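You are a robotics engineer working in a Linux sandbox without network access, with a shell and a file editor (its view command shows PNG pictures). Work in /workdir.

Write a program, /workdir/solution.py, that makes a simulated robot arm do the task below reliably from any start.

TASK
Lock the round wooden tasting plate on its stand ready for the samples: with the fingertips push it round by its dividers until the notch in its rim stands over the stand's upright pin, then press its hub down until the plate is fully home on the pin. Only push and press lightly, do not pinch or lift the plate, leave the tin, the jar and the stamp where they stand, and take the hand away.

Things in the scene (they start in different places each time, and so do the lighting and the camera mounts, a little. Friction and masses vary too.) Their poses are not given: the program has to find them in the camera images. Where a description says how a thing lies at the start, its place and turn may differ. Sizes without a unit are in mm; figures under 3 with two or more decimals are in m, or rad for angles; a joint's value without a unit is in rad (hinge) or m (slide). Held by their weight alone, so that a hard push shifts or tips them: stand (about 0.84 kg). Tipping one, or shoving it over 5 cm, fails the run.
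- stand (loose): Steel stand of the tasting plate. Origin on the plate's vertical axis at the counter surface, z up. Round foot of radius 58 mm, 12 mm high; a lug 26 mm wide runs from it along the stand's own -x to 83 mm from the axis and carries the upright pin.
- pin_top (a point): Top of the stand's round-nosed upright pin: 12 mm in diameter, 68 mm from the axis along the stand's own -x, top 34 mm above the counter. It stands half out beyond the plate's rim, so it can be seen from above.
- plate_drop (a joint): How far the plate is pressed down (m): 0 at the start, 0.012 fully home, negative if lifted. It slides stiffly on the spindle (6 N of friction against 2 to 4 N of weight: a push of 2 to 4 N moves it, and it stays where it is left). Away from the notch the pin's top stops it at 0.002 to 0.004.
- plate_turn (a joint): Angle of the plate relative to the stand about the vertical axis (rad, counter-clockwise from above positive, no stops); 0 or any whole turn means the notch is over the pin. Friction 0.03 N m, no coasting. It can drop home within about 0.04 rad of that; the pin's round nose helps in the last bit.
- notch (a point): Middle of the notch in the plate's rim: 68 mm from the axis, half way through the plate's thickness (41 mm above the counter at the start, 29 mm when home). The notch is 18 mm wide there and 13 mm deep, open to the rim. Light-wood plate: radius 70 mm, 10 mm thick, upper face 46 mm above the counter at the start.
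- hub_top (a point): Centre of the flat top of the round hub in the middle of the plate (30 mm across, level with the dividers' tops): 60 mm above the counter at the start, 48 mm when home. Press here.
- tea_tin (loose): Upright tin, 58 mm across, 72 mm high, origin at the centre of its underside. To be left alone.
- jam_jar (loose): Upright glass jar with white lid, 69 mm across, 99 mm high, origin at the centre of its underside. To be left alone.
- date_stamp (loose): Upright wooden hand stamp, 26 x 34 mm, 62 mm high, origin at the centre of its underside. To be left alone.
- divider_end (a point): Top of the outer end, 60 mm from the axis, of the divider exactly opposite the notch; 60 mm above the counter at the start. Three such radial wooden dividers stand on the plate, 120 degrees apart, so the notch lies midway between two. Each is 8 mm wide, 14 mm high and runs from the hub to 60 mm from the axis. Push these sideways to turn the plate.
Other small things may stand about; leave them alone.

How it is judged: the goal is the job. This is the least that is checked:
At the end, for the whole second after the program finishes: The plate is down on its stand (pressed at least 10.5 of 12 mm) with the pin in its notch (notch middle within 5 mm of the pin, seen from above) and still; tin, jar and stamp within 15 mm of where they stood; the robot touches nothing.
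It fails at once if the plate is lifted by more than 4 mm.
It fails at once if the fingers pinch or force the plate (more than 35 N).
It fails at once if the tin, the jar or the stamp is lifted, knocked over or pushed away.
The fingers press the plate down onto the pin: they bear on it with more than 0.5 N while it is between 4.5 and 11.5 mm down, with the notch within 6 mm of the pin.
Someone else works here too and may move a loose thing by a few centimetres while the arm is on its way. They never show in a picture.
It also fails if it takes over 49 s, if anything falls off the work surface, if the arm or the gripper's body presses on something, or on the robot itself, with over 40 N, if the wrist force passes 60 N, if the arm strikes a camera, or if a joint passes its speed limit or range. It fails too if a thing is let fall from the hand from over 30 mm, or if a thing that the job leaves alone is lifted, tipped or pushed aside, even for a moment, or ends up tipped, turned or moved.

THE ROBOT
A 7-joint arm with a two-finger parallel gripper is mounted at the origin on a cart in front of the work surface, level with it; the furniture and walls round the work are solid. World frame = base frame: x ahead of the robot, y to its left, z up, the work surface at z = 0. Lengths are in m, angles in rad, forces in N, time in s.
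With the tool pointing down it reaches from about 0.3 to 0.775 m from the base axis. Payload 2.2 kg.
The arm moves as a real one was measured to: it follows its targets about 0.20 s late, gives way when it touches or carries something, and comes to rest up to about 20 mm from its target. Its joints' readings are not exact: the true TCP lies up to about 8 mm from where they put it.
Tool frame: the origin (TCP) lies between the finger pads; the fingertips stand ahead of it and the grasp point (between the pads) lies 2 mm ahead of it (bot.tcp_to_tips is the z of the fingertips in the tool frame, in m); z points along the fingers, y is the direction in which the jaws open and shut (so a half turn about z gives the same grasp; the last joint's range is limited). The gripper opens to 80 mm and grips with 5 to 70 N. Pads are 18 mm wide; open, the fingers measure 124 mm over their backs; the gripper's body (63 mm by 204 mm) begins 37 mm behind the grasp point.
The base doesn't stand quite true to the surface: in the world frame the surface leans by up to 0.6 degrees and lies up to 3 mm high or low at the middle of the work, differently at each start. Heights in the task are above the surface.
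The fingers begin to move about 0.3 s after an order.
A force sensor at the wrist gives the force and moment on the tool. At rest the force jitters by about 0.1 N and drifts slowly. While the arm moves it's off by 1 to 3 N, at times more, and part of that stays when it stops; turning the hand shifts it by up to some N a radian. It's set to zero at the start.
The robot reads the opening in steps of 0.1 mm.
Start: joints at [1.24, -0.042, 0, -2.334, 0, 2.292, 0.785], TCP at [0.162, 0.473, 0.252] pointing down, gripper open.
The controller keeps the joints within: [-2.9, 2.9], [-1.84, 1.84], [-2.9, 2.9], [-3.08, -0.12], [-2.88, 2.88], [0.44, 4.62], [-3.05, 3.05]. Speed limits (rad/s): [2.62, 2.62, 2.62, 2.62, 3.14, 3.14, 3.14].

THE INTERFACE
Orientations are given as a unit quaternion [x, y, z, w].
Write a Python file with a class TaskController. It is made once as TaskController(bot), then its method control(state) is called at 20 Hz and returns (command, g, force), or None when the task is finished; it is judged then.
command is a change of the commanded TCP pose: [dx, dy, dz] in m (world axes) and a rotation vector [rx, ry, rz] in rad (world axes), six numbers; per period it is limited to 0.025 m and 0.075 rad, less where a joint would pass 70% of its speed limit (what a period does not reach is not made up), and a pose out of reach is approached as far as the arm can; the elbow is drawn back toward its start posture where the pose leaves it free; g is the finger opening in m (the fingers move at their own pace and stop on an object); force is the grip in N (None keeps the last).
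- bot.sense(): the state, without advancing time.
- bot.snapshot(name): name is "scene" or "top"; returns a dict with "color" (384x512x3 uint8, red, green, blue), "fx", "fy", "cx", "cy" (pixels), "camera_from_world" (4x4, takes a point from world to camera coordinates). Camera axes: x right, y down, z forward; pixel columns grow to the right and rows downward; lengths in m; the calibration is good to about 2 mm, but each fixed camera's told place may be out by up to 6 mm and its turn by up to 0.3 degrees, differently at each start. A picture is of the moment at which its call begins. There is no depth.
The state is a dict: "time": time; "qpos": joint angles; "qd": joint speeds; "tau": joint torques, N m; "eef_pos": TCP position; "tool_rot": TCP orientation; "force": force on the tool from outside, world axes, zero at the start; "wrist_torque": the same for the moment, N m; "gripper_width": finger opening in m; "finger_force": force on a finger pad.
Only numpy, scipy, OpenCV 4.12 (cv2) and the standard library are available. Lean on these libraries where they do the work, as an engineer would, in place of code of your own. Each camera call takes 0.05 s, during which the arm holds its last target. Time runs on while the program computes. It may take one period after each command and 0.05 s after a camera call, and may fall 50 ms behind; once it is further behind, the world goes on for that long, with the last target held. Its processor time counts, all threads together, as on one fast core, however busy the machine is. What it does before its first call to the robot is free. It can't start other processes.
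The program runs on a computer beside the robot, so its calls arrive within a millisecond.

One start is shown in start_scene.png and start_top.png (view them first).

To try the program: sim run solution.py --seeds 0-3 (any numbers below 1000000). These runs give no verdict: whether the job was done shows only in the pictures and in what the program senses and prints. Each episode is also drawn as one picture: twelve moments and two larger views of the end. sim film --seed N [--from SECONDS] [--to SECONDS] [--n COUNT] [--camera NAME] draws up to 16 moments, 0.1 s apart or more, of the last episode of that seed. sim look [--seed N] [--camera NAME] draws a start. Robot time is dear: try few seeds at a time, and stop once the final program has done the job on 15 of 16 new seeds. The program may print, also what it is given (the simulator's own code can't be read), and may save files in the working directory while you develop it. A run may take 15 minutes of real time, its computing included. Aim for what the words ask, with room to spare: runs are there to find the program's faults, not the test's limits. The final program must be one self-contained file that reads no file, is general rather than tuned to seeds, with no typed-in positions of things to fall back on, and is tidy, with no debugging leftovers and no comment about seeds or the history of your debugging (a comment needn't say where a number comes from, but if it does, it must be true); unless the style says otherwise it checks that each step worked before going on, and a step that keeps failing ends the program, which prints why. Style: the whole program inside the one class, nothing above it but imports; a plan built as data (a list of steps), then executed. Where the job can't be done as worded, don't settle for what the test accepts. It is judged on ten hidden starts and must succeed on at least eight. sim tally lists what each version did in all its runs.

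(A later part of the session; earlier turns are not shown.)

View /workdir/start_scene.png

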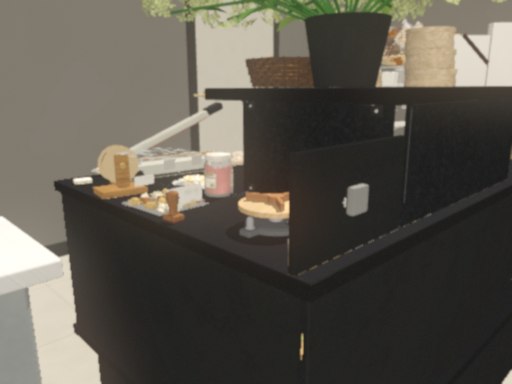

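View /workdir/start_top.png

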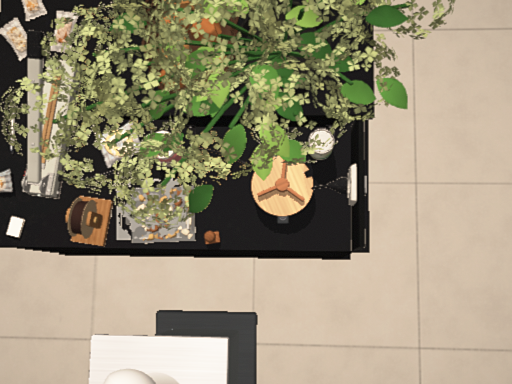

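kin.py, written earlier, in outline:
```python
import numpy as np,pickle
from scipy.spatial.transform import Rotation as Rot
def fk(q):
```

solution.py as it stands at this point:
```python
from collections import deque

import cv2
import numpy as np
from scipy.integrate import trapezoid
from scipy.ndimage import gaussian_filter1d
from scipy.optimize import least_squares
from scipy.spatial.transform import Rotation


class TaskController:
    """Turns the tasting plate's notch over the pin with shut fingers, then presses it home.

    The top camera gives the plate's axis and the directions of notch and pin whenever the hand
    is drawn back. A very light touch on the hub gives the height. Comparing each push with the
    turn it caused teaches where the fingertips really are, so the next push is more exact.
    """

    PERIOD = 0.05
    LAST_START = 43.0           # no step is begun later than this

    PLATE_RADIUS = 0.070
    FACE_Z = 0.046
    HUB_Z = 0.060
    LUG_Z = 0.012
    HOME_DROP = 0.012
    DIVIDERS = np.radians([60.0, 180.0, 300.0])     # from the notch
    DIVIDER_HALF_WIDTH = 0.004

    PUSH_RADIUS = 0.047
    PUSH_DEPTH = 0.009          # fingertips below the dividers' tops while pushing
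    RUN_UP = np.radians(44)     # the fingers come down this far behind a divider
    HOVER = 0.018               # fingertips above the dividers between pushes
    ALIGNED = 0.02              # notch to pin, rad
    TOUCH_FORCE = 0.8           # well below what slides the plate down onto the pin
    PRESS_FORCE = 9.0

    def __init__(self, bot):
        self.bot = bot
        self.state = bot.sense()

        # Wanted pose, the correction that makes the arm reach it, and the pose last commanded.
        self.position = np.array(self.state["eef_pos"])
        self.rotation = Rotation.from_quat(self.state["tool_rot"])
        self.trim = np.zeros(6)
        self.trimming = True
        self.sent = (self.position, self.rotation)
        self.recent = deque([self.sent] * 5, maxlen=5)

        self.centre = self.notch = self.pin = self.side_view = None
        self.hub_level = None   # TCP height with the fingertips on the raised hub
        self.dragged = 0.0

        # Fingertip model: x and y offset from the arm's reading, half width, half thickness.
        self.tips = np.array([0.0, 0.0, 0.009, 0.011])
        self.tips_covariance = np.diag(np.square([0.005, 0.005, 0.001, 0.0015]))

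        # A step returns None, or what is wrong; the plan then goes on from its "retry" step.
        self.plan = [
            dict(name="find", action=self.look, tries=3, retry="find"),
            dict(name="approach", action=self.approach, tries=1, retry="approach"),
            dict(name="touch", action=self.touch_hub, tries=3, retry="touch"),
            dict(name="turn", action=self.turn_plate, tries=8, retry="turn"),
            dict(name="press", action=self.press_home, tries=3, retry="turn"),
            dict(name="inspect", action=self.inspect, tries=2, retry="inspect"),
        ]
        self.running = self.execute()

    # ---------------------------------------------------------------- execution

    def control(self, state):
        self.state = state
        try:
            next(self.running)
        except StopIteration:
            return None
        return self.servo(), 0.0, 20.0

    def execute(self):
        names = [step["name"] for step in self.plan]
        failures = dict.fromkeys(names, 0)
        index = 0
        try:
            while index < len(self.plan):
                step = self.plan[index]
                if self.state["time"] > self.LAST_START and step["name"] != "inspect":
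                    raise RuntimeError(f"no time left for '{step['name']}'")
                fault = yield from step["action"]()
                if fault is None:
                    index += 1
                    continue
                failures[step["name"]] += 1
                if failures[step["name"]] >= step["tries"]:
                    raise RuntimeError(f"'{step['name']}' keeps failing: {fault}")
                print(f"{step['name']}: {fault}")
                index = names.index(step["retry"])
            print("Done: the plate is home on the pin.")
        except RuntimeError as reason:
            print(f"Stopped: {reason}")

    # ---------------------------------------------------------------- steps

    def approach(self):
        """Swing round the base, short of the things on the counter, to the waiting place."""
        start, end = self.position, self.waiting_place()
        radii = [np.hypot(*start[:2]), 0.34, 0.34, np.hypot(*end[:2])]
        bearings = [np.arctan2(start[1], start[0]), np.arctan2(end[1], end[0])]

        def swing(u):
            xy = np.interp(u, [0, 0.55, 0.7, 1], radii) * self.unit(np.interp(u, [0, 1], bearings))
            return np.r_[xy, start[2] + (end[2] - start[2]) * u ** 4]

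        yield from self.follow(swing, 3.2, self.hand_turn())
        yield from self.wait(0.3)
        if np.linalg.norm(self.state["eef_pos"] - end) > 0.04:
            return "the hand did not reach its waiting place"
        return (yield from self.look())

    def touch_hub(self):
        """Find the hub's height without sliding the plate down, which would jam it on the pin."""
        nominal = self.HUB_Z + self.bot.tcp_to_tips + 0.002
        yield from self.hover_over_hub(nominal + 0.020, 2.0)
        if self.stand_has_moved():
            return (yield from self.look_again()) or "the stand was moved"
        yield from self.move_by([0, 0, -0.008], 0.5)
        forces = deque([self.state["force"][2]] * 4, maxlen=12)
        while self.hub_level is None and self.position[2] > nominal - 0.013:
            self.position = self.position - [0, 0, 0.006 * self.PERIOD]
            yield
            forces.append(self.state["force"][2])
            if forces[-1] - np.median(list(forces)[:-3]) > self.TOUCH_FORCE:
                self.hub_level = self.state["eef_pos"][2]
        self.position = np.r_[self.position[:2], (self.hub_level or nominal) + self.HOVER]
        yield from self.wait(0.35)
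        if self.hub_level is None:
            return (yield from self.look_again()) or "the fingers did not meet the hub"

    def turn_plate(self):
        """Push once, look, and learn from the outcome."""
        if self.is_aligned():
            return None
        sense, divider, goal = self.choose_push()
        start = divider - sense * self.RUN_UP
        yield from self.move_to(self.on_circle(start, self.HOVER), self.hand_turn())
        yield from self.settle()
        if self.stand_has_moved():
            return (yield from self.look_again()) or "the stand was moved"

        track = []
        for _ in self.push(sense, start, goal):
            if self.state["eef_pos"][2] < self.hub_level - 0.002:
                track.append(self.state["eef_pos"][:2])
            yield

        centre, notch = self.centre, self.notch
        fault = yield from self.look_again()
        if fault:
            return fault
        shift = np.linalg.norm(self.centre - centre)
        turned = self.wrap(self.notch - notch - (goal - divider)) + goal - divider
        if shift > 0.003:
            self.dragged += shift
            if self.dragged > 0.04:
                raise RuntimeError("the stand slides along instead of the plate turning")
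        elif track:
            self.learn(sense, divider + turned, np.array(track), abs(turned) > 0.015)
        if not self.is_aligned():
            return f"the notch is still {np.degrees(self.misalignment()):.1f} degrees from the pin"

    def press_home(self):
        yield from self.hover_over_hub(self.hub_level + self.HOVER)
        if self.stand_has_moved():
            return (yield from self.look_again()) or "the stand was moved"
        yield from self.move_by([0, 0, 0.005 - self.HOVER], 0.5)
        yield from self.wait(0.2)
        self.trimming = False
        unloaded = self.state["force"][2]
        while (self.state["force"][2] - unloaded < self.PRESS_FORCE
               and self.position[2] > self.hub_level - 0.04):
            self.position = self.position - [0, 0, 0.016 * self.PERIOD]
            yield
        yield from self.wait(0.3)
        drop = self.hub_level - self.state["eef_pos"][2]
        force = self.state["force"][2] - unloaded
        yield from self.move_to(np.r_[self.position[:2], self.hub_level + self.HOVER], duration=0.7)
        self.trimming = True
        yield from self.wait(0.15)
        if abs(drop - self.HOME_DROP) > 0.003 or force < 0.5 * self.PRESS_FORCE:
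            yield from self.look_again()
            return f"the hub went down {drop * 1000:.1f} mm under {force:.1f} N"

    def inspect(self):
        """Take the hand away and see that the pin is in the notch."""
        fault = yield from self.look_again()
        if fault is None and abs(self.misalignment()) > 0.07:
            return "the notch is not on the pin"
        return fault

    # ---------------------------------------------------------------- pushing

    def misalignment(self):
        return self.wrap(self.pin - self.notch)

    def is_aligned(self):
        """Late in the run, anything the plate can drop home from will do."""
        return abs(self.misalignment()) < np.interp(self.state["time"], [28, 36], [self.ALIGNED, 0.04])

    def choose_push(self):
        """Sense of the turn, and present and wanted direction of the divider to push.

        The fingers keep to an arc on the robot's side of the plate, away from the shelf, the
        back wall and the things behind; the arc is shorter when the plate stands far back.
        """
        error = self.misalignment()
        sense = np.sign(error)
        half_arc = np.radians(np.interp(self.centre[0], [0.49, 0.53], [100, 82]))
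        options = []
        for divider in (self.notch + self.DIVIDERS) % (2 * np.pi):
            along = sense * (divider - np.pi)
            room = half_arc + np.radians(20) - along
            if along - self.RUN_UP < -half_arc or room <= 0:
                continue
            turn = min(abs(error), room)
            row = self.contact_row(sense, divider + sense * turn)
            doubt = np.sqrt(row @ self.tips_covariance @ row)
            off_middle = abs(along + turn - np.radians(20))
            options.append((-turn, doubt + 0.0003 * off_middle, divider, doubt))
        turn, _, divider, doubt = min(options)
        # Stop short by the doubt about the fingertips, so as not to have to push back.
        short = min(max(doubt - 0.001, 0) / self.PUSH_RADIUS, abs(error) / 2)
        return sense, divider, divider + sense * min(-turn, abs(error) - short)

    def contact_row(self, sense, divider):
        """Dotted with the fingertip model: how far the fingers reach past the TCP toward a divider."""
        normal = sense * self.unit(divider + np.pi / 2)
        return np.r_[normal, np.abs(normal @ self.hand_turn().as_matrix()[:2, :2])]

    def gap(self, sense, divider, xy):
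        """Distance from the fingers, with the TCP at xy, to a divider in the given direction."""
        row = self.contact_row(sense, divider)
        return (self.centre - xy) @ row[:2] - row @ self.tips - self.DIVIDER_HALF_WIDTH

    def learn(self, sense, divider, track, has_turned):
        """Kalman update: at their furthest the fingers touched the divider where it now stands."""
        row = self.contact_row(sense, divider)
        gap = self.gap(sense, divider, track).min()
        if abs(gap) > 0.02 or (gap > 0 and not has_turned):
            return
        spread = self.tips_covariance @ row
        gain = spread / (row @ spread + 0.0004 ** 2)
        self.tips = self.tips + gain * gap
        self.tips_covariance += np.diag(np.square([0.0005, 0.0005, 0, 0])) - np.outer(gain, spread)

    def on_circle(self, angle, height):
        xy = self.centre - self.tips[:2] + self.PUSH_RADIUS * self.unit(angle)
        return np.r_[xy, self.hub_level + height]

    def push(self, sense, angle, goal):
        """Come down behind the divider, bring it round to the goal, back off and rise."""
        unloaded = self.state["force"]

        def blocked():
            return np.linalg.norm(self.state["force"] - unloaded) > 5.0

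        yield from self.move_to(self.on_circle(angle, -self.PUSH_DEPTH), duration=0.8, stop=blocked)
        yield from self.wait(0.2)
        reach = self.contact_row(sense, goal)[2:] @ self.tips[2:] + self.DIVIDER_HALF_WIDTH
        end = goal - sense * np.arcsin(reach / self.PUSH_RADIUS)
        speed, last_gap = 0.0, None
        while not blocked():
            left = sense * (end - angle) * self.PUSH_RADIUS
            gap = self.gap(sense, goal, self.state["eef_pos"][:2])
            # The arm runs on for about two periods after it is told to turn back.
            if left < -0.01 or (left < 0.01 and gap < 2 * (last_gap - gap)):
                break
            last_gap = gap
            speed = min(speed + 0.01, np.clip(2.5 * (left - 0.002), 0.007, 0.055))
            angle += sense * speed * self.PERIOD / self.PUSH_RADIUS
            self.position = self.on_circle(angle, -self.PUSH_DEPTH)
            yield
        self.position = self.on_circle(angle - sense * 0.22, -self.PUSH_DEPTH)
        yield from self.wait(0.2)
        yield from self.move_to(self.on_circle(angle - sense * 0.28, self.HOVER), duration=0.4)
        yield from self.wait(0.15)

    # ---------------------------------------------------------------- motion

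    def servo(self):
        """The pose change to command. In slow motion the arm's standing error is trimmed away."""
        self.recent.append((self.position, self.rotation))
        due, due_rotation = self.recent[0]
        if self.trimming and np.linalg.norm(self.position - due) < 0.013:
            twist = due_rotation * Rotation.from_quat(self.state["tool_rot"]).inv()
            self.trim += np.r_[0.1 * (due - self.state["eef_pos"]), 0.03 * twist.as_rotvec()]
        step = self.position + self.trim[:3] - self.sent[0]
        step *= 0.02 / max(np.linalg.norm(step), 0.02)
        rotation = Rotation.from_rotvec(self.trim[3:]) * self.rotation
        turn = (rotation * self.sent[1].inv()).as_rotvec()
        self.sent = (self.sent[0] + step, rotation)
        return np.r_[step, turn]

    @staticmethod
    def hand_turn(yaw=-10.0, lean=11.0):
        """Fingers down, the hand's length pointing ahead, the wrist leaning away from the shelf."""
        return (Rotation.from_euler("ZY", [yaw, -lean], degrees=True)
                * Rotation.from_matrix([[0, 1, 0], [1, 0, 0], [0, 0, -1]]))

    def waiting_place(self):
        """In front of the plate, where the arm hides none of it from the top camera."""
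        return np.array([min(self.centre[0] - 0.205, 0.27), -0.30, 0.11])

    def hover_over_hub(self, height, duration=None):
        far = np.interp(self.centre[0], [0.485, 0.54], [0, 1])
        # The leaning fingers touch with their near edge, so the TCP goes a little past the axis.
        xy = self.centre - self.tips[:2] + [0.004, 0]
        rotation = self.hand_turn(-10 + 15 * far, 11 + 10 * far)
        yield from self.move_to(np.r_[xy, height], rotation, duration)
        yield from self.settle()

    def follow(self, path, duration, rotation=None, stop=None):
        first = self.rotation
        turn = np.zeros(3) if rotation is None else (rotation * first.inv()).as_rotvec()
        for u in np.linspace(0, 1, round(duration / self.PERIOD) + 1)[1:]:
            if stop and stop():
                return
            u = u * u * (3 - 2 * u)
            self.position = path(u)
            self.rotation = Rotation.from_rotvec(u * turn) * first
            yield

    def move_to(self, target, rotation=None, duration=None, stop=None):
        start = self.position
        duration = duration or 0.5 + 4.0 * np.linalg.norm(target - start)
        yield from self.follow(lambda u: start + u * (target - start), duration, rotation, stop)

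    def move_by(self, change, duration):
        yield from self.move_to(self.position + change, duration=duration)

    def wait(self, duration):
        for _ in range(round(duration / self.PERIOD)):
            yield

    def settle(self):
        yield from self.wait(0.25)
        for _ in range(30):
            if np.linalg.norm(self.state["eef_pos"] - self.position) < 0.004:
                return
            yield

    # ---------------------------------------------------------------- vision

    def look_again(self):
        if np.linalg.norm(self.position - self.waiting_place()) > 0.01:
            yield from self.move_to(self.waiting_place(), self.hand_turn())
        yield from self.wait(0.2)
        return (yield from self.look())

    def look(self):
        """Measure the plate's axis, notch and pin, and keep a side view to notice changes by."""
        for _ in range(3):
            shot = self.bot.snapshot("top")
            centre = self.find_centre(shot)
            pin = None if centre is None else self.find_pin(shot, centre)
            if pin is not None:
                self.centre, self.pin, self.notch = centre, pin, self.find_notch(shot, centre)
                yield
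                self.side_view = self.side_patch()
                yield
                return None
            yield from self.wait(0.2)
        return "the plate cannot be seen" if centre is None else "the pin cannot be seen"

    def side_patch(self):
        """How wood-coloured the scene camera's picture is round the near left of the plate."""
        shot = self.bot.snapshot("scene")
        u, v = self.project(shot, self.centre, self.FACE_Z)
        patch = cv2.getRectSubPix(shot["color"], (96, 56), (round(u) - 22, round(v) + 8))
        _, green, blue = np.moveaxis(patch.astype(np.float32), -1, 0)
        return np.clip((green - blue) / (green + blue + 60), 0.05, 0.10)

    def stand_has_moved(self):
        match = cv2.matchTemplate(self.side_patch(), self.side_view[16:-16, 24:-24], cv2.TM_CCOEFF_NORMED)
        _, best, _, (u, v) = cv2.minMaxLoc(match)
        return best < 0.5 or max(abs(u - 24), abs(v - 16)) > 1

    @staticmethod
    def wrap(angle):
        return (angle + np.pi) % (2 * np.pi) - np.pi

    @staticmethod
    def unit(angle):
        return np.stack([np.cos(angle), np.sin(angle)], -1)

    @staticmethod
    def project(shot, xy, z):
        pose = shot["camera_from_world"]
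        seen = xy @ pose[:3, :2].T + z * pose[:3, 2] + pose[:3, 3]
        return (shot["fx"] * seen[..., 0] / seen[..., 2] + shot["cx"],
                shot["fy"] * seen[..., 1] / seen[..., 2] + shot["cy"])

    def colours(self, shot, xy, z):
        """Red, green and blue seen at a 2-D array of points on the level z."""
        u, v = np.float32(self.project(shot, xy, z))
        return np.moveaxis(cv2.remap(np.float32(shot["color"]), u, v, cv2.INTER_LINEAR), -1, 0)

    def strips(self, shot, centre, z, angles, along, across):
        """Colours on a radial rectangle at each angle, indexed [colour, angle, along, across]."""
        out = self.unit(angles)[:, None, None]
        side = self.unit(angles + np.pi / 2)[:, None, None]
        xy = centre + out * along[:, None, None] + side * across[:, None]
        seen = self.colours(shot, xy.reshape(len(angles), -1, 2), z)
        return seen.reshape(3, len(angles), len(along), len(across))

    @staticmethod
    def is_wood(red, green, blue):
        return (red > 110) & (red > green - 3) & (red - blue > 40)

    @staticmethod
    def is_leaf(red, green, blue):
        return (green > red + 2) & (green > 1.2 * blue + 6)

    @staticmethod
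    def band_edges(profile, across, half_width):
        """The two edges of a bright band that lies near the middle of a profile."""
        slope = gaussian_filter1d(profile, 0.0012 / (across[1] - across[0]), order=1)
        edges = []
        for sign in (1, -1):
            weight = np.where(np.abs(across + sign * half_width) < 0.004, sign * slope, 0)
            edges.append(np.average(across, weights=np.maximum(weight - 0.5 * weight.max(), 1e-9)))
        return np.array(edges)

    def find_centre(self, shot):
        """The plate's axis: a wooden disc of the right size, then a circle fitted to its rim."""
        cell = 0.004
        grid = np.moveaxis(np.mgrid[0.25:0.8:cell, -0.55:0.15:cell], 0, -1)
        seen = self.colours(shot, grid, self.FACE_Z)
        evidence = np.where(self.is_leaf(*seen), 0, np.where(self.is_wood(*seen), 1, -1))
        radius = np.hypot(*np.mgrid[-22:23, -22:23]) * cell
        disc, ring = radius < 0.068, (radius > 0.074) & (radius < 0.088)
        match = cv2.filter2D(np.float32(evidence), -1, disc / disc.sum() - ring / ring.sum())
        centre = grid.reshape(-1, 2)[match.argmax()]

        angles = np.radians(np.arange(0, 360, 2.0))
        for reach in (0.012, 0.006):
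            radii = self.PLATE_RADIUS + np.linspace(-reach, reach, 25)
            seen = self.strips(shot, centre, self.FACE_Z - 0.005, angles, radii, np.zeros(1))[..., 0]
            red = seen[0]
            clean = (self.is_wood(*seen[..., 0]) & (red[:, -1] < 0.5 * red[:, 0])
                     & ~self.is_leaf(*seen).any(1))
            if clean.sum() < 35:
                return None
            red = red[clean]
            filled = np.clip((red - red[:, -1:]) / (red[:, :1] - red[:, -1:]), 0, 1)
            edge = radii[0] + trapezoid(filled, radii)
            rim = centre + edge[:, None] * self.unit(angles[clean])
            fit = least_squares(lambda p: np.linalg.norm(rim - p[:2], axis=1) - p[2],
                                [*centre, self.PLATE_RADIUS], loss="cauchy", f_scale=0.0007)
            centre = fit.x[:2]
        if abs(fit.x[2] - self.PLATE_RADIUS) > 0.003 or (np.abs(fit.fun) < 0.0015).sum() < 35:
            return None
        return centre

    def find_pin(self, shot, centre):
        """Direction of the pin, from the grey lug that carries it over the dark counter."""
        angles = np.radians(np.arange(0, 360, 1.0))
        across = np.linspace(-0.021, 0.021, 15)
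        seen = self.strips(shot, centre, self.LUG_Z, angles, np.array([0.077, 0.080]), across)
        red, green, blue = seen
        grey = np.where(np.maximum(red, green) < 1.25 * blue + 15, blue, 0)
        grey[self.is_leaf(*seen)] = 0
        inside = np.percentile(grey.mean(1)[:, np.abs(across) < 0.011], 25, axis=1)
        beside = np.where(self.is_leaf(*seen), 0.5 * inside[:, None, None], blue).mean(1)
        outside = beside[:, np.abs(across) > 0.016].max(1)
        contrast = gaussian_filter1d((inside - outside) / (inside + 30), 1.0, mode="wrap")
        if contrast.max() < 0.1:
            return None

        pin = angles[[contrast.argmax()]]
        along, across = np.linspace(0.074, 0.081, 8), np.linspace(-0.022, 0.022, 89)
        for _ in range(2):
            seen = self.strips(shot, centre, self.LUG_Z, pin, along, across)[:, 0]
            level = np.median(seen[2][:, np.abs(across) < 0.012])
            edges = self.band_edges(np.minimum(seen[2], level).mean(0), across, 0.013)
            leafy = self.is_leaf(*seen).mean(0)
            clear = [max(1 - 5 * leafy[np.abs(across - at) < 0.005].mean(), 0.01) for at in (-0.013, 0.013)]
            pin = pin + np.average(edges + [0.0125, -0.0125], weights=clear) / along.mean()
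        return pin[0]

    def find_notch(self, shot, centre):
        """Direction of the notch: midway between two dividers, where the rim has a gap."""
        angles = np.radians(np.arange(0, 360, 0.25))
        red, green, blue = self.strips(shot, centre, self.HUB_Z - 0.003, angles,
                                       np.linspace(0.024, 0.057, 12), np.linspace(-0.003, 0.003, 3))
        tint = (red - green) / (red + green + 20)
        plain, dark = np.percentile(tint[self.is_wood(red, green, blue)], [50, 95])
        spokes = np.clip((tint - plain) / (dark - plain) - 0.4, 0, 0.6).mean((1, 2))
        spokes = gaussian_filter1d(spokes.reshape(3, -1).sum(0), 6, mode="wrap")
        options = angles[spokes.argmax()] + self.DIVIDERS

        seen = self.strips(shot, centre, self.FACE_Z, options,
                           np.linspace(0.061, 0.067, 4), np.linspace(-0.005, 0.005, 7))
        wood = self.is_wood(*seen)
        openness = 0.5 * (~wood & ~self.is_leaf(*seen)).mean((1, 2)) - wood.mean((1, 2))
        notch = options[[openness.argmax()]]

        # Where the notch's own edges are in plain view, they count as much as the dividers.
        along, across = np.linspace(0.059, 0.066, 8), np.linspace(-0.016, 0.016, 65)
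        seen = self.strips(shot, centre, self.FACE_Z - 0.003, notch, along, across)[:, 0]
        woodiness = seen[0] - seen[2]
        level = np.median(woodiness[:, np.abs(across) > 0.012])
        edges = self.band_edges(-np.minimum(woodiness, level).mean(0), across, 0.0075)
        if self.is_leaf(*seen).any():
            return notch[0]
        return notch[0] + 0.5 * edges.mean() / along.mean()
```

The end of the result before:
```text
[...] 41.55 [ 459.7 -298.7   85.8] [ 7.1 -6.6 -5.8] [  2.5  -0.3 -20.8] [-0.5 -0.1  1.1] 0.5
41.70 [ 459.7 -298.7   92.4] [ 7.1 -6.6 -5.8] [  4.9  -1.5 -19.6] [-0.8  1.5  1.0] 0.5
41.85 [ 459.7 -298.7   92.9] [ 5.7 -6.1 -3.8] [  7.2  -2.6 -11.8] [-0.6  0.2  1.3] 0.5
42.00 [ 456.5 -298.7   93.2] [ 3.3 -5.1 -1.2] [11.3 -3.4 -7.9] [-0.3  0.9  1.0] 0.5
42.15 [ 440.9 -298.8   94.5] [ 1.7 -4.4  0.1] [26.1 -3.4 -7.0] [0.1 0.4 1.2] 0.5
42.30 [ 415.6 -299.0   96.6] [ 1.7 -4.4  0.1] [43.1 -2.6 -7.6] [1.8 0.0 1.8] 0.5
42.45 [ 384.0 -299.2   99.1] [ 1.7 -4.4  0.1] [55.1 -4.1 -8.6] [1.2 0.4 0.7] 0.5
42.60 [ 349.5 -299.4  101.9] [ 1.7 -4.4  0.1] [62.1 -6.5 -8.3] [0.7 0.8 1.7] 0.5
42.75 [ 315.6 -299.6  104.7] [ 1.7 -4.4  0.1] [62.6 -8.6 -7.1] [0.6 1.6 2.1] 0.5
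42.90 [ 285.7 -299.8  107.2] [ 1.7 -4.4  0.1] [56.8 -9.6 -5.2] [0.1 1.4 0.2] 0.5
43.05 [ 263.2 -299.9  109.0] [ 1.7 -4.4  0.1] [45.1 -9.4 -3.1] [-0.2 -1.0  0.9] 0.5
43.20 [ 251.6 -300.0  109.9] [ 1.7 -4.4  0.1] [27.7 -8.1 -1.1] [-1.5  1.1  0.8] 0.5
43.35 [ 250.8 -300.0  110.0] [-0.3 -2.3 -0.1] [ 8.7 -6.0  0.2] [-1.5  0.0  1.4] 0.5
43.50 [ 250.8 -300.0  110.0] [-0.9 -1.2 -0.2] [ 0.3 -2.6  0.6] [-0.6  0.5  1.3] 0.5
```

```bash
cd /workdir; cat > idn.py <<'E'
import pickle,numpy as np
from kin import *
from scipy.signal import lfilter
from scipy.optimize import least_squares
X=[]
for n in ('76facf1d','d75f052b'):
    L,S,E=pickle.load(open(f'logs/{n}.pkl','rb'));t=np.arange(4,L[-1,0]-7,.05)
    idx=np.searchsorted(L[:,0],t+1e-6)-1
    cmd=(L[:,1:4]+L[:,4:7])[idx];m=np.array([np.interp(t,L[:,0],L[:,i]) for i in range(7,10)]).T;q=np.array([np.interp(t,L[:,0],L[:,i]) for i in range(14,21)]).T
    J=np.array([fk(a)[2][:3] for a in q]);qd=np.gradient(q,.05,axis=0);X.append((cmd,m,J,qd))
def res(p,fr):
    o=[]
    for cmd,m,J,qd in X:
        b=[0,p[0],p[1],1-p[0]-p[1]];y=lfilter(np.array(b)*(1-p[2]),[1,-p[2]],cmd-cmd[0],axis=0)+cmd[0]
        e=m-y-p[3:6]
        if fr:e=e+np.einsum('nij,nj->ni',J,np.tanh(qd/.005)*p[6:13])
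        o.append(e[10:].ravel())
    return np.concatenate(o)*1e3
for fr in(0,1):
    r=least_squares(res,[.1,.4,.6]+[0]*10,args=(fr,),loss='soft_l1');print(r.x[:3],r.x[3:]*1e3,r.fun.reshape(-1,3).std(0))
E
python3 idn.py
```

```text
[-1.48  2.59  0.69] [-3.26  4.65  1.26  0.00  0.00  0.00  0.00  0.00  0.00  0.00] [3.42 4.01 2.87]
[-1.14  1.62  0.62] [-2.63  4.89  0.85  4.89 14.13  7.02 10.71 24.76  7.22  0.00] [2.31 3.00 1.99]
```

```bash
cd /workdir; python3 - <<'E'
s=open('solution.py').read()
def rep(a,b):
    global s
    assert s.count(a)==1,a
    s=s.replace(a,b)
rep('''        self.recent = deque([self.sent] * 5, maxlen=5)
''','''        self.recent = deque([self.sent] * 4, maxlen=4)
        self.due = self.position    # where a frictionless arm with the same lag would be
''')
a=s.index('        self.recent.append');b=s.index('        step *= 0.02')
s=s[:a]+'''        self.recent.append((self.position, self.rotation))
        late_position, late_rotation = self.recent[0]
        self.due = self.due + 0.45 * (late_position - self.due)
        error = np.clip(self.due - self.state["eef_pos"], -0.008, 0.008) * self.trimming
        if self.trimming and np.linalg.norm(self.position - self.due) < 0.02:
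            twist = late_rotation * Rotation.from_quat(self.state["tool_rot"]).inv()
            self.trim += np.r_[0.18 * error, 0.03 * twist.as_rotvec()]
        step = self.position + self.trim[:3] + 0.7 * error - self.sent[0]
'''+s[b:]
rep("[0.005, 0.005, 0.001, 0.0015]","[0.006, 0.006, 0.0007, 0.0007]")
rep("PUSH_DEPTH = 0.009 ","PUSH_DEPTH = 0.0085")
rep("RUN_UP = np.radians(44)     # the fingers come down this far behind a divider","RUN_UP = np.radians(44)     # the fingers come down at most this far behind a divider")
rep('''        start = divider - sense * self.RUN_UP
''','''        clearance = 0.008 + 2.5 * self.doubt(sense, divider)
        start = divider - sense * min(self.angle_behind(sense, divider, clearance), self.RUN_UP)
''')
rep('''            row = self.contact_row(sense, divider + sense * turn)
            doubt = np.sqrt(row @ self.tips_covariance @ row)
''','''            doubt = self.doubt(sense, divider + sense * turn)
''')
rep('''    def gap(self''','''    def doubt(self, sense, divider):
        row = self.contact_row(sense, divider)
        return np.sqrt(row @ self.tips_covariance @ row)

    def angle_behind(self, sense, divider, clearance=0.0):
        """How far round from a divider the fingers' middle is when they clear it by so much."""
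        reach = self.contact_row(sense, divider)[2:] @ self.tips[2:] + self.DIVIDER_HALF_WIDTH
        return np.arcsin(min((reach + clearance) / self.PUSH_RADIUS, 1))

    def gap(self''')
rep('''        reach = self.contact_row(sense, goal)[2:] @ self.tips[2:] + self.DIVIDER_HALF_WIDTH
        end = goal - sense * np.arcsin(reach / self.PUSH_RADIUS)
''','''        end = goal - sense * self.angle_behind(sense, goal)
''')
rep("duration=0.8, stop=blocked)\n        yield from self.wait(0.2)","duration=0.7, stop=blocked)\n        yield from self.wait(0.15)")
rep("speed + 0.01, np.clip(2.5 * (left - 0.002), 0.007, 0.055)","speed + 0.005, np.clip(2.5 * (left - 0.001), 0.007, 0.05)")
rep('''        self.dragged = 0.0
''','''        self.drop = 0.0         # how far the plate has been pressed down
        self.dragged = 0.0
''')
rep('''        drop = self.hub_level - self.state["eef_pos"][2]
''','''        drop = self.hub_level - self.state["eef_pos"][2]
        self.drop = np.clip(drop, 0, self.HOME_DROP)
''')
rep("self.strips(shot, centre, self.FACE_Z - 0.005, angles, radii, np.zeros(1))[..., 0]","self.strips(shot, centre, rim_z, angles, radii, np.zeros(1))[..., 0]")
rep('''        for reach in (0.012, 0.006):''','''        rim_z = self.FACE_Z - self.drop - 0.005
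        for reach in (0.012, 0.006):''')
rep("self.HUB_Z - 0.003, angles","self.HUB_Z - self.drop - 0.003, angles")
rep("centre, self.FACE_Z, options","centre, self.FACE_Z - self.drop, options")
rep("self.FACE_Z - 0.003, notch","self.FACE_Z - self.drop - 0.003, notch")
open('solution.py','w').write(s)
h=open('hook.py').read()
h+='''    def push(s,*a):
        k=len(s.log);t=s.state['time']
        yield from super().push(*a)
        L=np.array(s.log[k+17:-14]);e=(L[:,9]-s.hub_level)*1e3
        print('  %.1f-%.1f z %.1f..%.1f end %.1f  Fmax'%(t,s.state['time'],e.min(),e[4:].max(),e[-1]),np.abs(L[:,10:13]-s.log[k][10:13]).max(0).round(1))
'''
open('hook.py','w').write(h)
E
cat solution.py hook.py > dev.py && sim run dev.py --seeds 1-4
```

```text
seed 1: ran (45.0 s)
  peaks (forces smoothed over 0.04 s; joint_speed as a share of its limit): {'wrist_N': 12.03, 'joint_speed': 0.45}
  printed:
      0.2 look [ 456.3 -290.3] pin 207.6 notch 335.1 err -2.225
      3.9 look [ 456.3 -290.3] pin 207.6 notch 335.0 err -2.223
      8.2 touch 80.2 dip 0.5 [-0.2  0.1  0.2  0.7  0.8  0.  -1.3 -0.7  0.6]
      push -1.0 [155.  60.]
      9.1-13.8 z -11.1..-5.2 end -9.0  Fmax [1.5 1.6 1.6]
      15.6 look [ 456.2 -290. ] pin 207.4 notch 313.3 err -1.848
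      innov -53.61 stop-short -0.23 [ 0.  0.  9. 11.]
    turn: the notch is still -105.9 degrees from the pin
      push -1.0 [133.3  60. ]
      16.9-21.4 z -11.6..-7.2 end -8.7  Fmax [1.7 2.4 2.3]
      23.1 look [ 457.9 -293.5] pin 205.1 notch 269.4 err -1.122
    turn: the notch is still -64.3 degrees from the pin
      push -1.0 [209.4 151.2]
      24.6-28.9 z -11.4..-7.8 end -7.8  Fmax [2. 2. 2.]
      30.4 look [ 457.6 -293.5] pin 204.9 notch 214.1 err -0.160
      innov -2.16 stop-short -0.30 [-0.9 -1.9  9.  11. ]
    turn: the notch is still -9.2 degrees from the pin
      push -1.0 [154.1 145.1]
      31.9-34.9 z -11.4..-8.3 end -8.4  Fmax [1.5 1.4 2. ]
      36.4 look [ 457.6 -293.5] pin 204.9 notch 205.4 err -0.009
      innov -0.19 stop-short 0.00 [-1.6 -1.6  9.  11. ]
      43.7 look [ 459.  -294.6] pin 204.5 notch 205.0 err -0.008
      43.7 press drop 18.4 F 12.5
    press: the hub went down 18.4 mm under 11.5 N
    Stopped: no time left for 'turn'
    log d75f052b
seed 2: ran (41.65 s)
  peaks (forces smoothed over 0.04 s; joint_speed as a share of its limit): {'wrist_N': 10.69, 'joint_speed': 0.45}; upsets: ['stand was moved 19 mm at 4.5 s']
  printed:
      0.2 look [ 450.4 -253.2] pin 170.9 notch 19.1 err 2.650
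      3.9 look [ 450.4 -253.2] pin 170.9 notch 19.1 err 2.650
      6.2 moved? True 0.99 (34, 15)
      8.0 look [ 467.1 -262.2] pin 170.8 notch 19.2 err 2.644
      8.0 touch None dip -93.3 [ 0.5 -1.  -1.3 -0.3 -0.9 -0.4 -0.  -0.5 -1. ]
    touch: the stand was moved
      13.1 touch 73.8 dip 0.1 [-0.1 -0.1  0.3  0.4  1.4  2.3 -1.1 -1.3  0.6]
      push 1.0 [199.3 300. ]
      14.3-19.3 z -10.1..-6.7 end -9.5  Fmax [2.2 2.4 3. ]
      21.0 look [ 467.  -262.8] pin 171.1 notch 134.0 err 0.646
      innov -3.49 stop-short -0.86 [-2.5 -2.4  9.  11. ]
    turn: the notch is still 37.0 degrees from the pin
      push 1.0 [194.  224.9]
      22.4-26.1 z -12.6..-7.7 end -8.5  Fmax [1.3 1.7 1.2]
      27.6 look [ 467.  -263.2] pin 171.2 notch 168.3 err 0.050
      innov 2.84 stop-short 0.26 [-0.5 -4.4  9.  11. ]
    turn: the notch is still 2.8 degrees from the pin
      push 1.0 [228.3 231.2]
      29.1-32.1 z -12.0..-8.1 end -9.1  Fmax [1.4 1.9 0.8]
      33.6 look [ 467.  -263.2] pin 171.2 notch 173.1 err -0.033
      innov 1.40 stop-short -0.09 [ 0.4 -5.   8.8 11. ]
      38.6 press drop 12.6 F 10.6
      40.4 look [ 467.4 -263.2] pin 171.2 notch 171.6 err -0.006
    Done: the plate is home on the pin.
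    log 005ea153
seed 3: ran (35.75 s)
  peaks (forces smoothed over 0.04 s; joint_speed as a share of its limit): {'wrist_N': 10.24, 'joint_speed': 0.53}; upsets: ['stand was moved 25 mm at 2.4 s']
  printed:
      0.2 look [ 430.2 -288.7] pin 185.8 notch 252.0 err -1.155
      3.9 look [ 417.4 -267.2] pin 186.0 notch 252.3 err -1.157
      9.5 touch 71.4 dip 0.0 [ 0.1 -0.  -0.1 -0.   1.5  2.2 -1.3 -0.3  0.5]
      push -1.0 [192.3 132.1]
      10.4-14.7 z -12.2..-7.0 end -7.3  Fmax [1.8 1.6 1.3]
      16.2 look [ 417.5 -267.3] pin 185.9 notch 192.2 err -0.110
      innov -0.21 stop-short -0.12 [-0.1 -0.1  9.  11. ]
    turn: the notch is still -6.3 degrees from the pin
      push -1.0 [132.2 125.9]
      17.6-20.6 z -12.8..-7.8 end -8.7  Fmax [1.  1.5 0.9]
      22.1 look [ 417.4 -267.3] pin 185.9 notch 184.2 err 0.031
      innov 1.54 stop-short 0.26 [ 4.3 -4.3  8.9 11.1]
    turn: the notch is still 1.8 degrees from the pin
      push 1.0 [124.2 125.3]
      23.8-26.1 z -13.5..-7.6 end -9.4  Fmax [0.9 1.6 1.1]
      27.9 look [ 417.4 -267.3] pin 185.9 notch 186.6 err -0.013
      innov 3.84 stop-short 2.85 [ 2.7 -5.7 10.1 12.1]
      32.7 press drop 12.5 F 9.9
      34.5 look [ 417.6 -267.3] pin 185.9 notch 186.6 err -0.013
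    Done: the plate is home on the pin.
    log de0fe161
seed 4: ran (50.1 s)
  peaks (forces smoothed over 0.04 s; joint_speed as a share of its limit): {'wrist_N': 9.71, 'joint_speed': 0.53}
  printed:
      0.2 look [ 476.5 -253.8] pin 151.2 notch 0.5 err 2.631
      3.9 look [ 476.5 -253.9] pin 151.2 notch 0.5 err 2.630
      8.3 touch 77.9 dip 0.1 [-0.3  0.2 -0.  -0.1  1.8  1.9 -1.8 -0.7 -0.2]
      push 1.0 [180.5 300. ]
      9.7-14.8 z -10.2..-7.7 end -8.5  Fmax [2.2 2.3 1.2]
      16.6 look [ 476.4 -253.9] pin 151.2 notch 120.6 err 0.533
      innov -8.46 stop-short -7.97 [-7.2 -4.2  8.9 10.9]
    turn: the notch is still 30.5 degrees from the pin
      push 1.0 [180.6 205. ]
      18.1-21.7 z -12.4..-7.8 end -8.8  Fmax [1.8 1.7 1.2]
      23.3 look [ 476.4 -253.9] pin 151.2 notch 133.1 err 0.315
      innov -8.12 stop-short 0.21 [-11.2   3.    8.8  10.8]
    turn: the notch is still 18.0 degrees from the pin
      push 1.0 [193.1 211.2]
      24.8-28.1 z -12.0..-8.1 end -9.0  Fmax [1.  1.8 0.9]
      29.8 look [ 476.3 -254.1] pin 151.2 notch 156.1 err -0.086
      innov 3.57 stop-short 0.01 [-8.1  0.8  7.7 10.9]
    turn: the notch is still -4.9 degrees from the pin
      push -1.0 [96.1 91.2]
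      31.3-34.3 z -12.4..-8.3 end -9.1  Fmax [1.2 1.  1.5]
      36.0 look [ 476.3 -254.1] pin 151.2 notch 144.2 err 0.122
      innov 6.10 stop-short 0.03 [-2.8  1.   5.9 10.9]
    turn: the notch is still 7.0 degrees from the pin
      push 1.0 [204.2 211.2]
      37.5-40.5 z -12.0..-8.2 end -8.8  Fmax [0.9 1.1 1.2]
      42.1 look [ 476.3 -254. ] pin 151.2 notch 149.8 err 0.026
      innov -0.95 stop-short 0.06 [-2.9  1.7  5.8 10.9]
      47.0 press drop 12.4 F 8.4
      48.8 look [ 476.9 -254.3] pin 151.3 notch 149.9 err 0.025
    Done: the plate is home on the pin.
    log e67a4863
seed 1 drawn, picture: /workdir/pics/film_43_1.png
seed 2 drawn, picture: /workdir/pics/film_43_2.png
seed 3 drawn, picture: /workdir/pics/film_43_3.png
seed 4 drawn, picture: /workdir/pics/film_43_4.png
4 run
```

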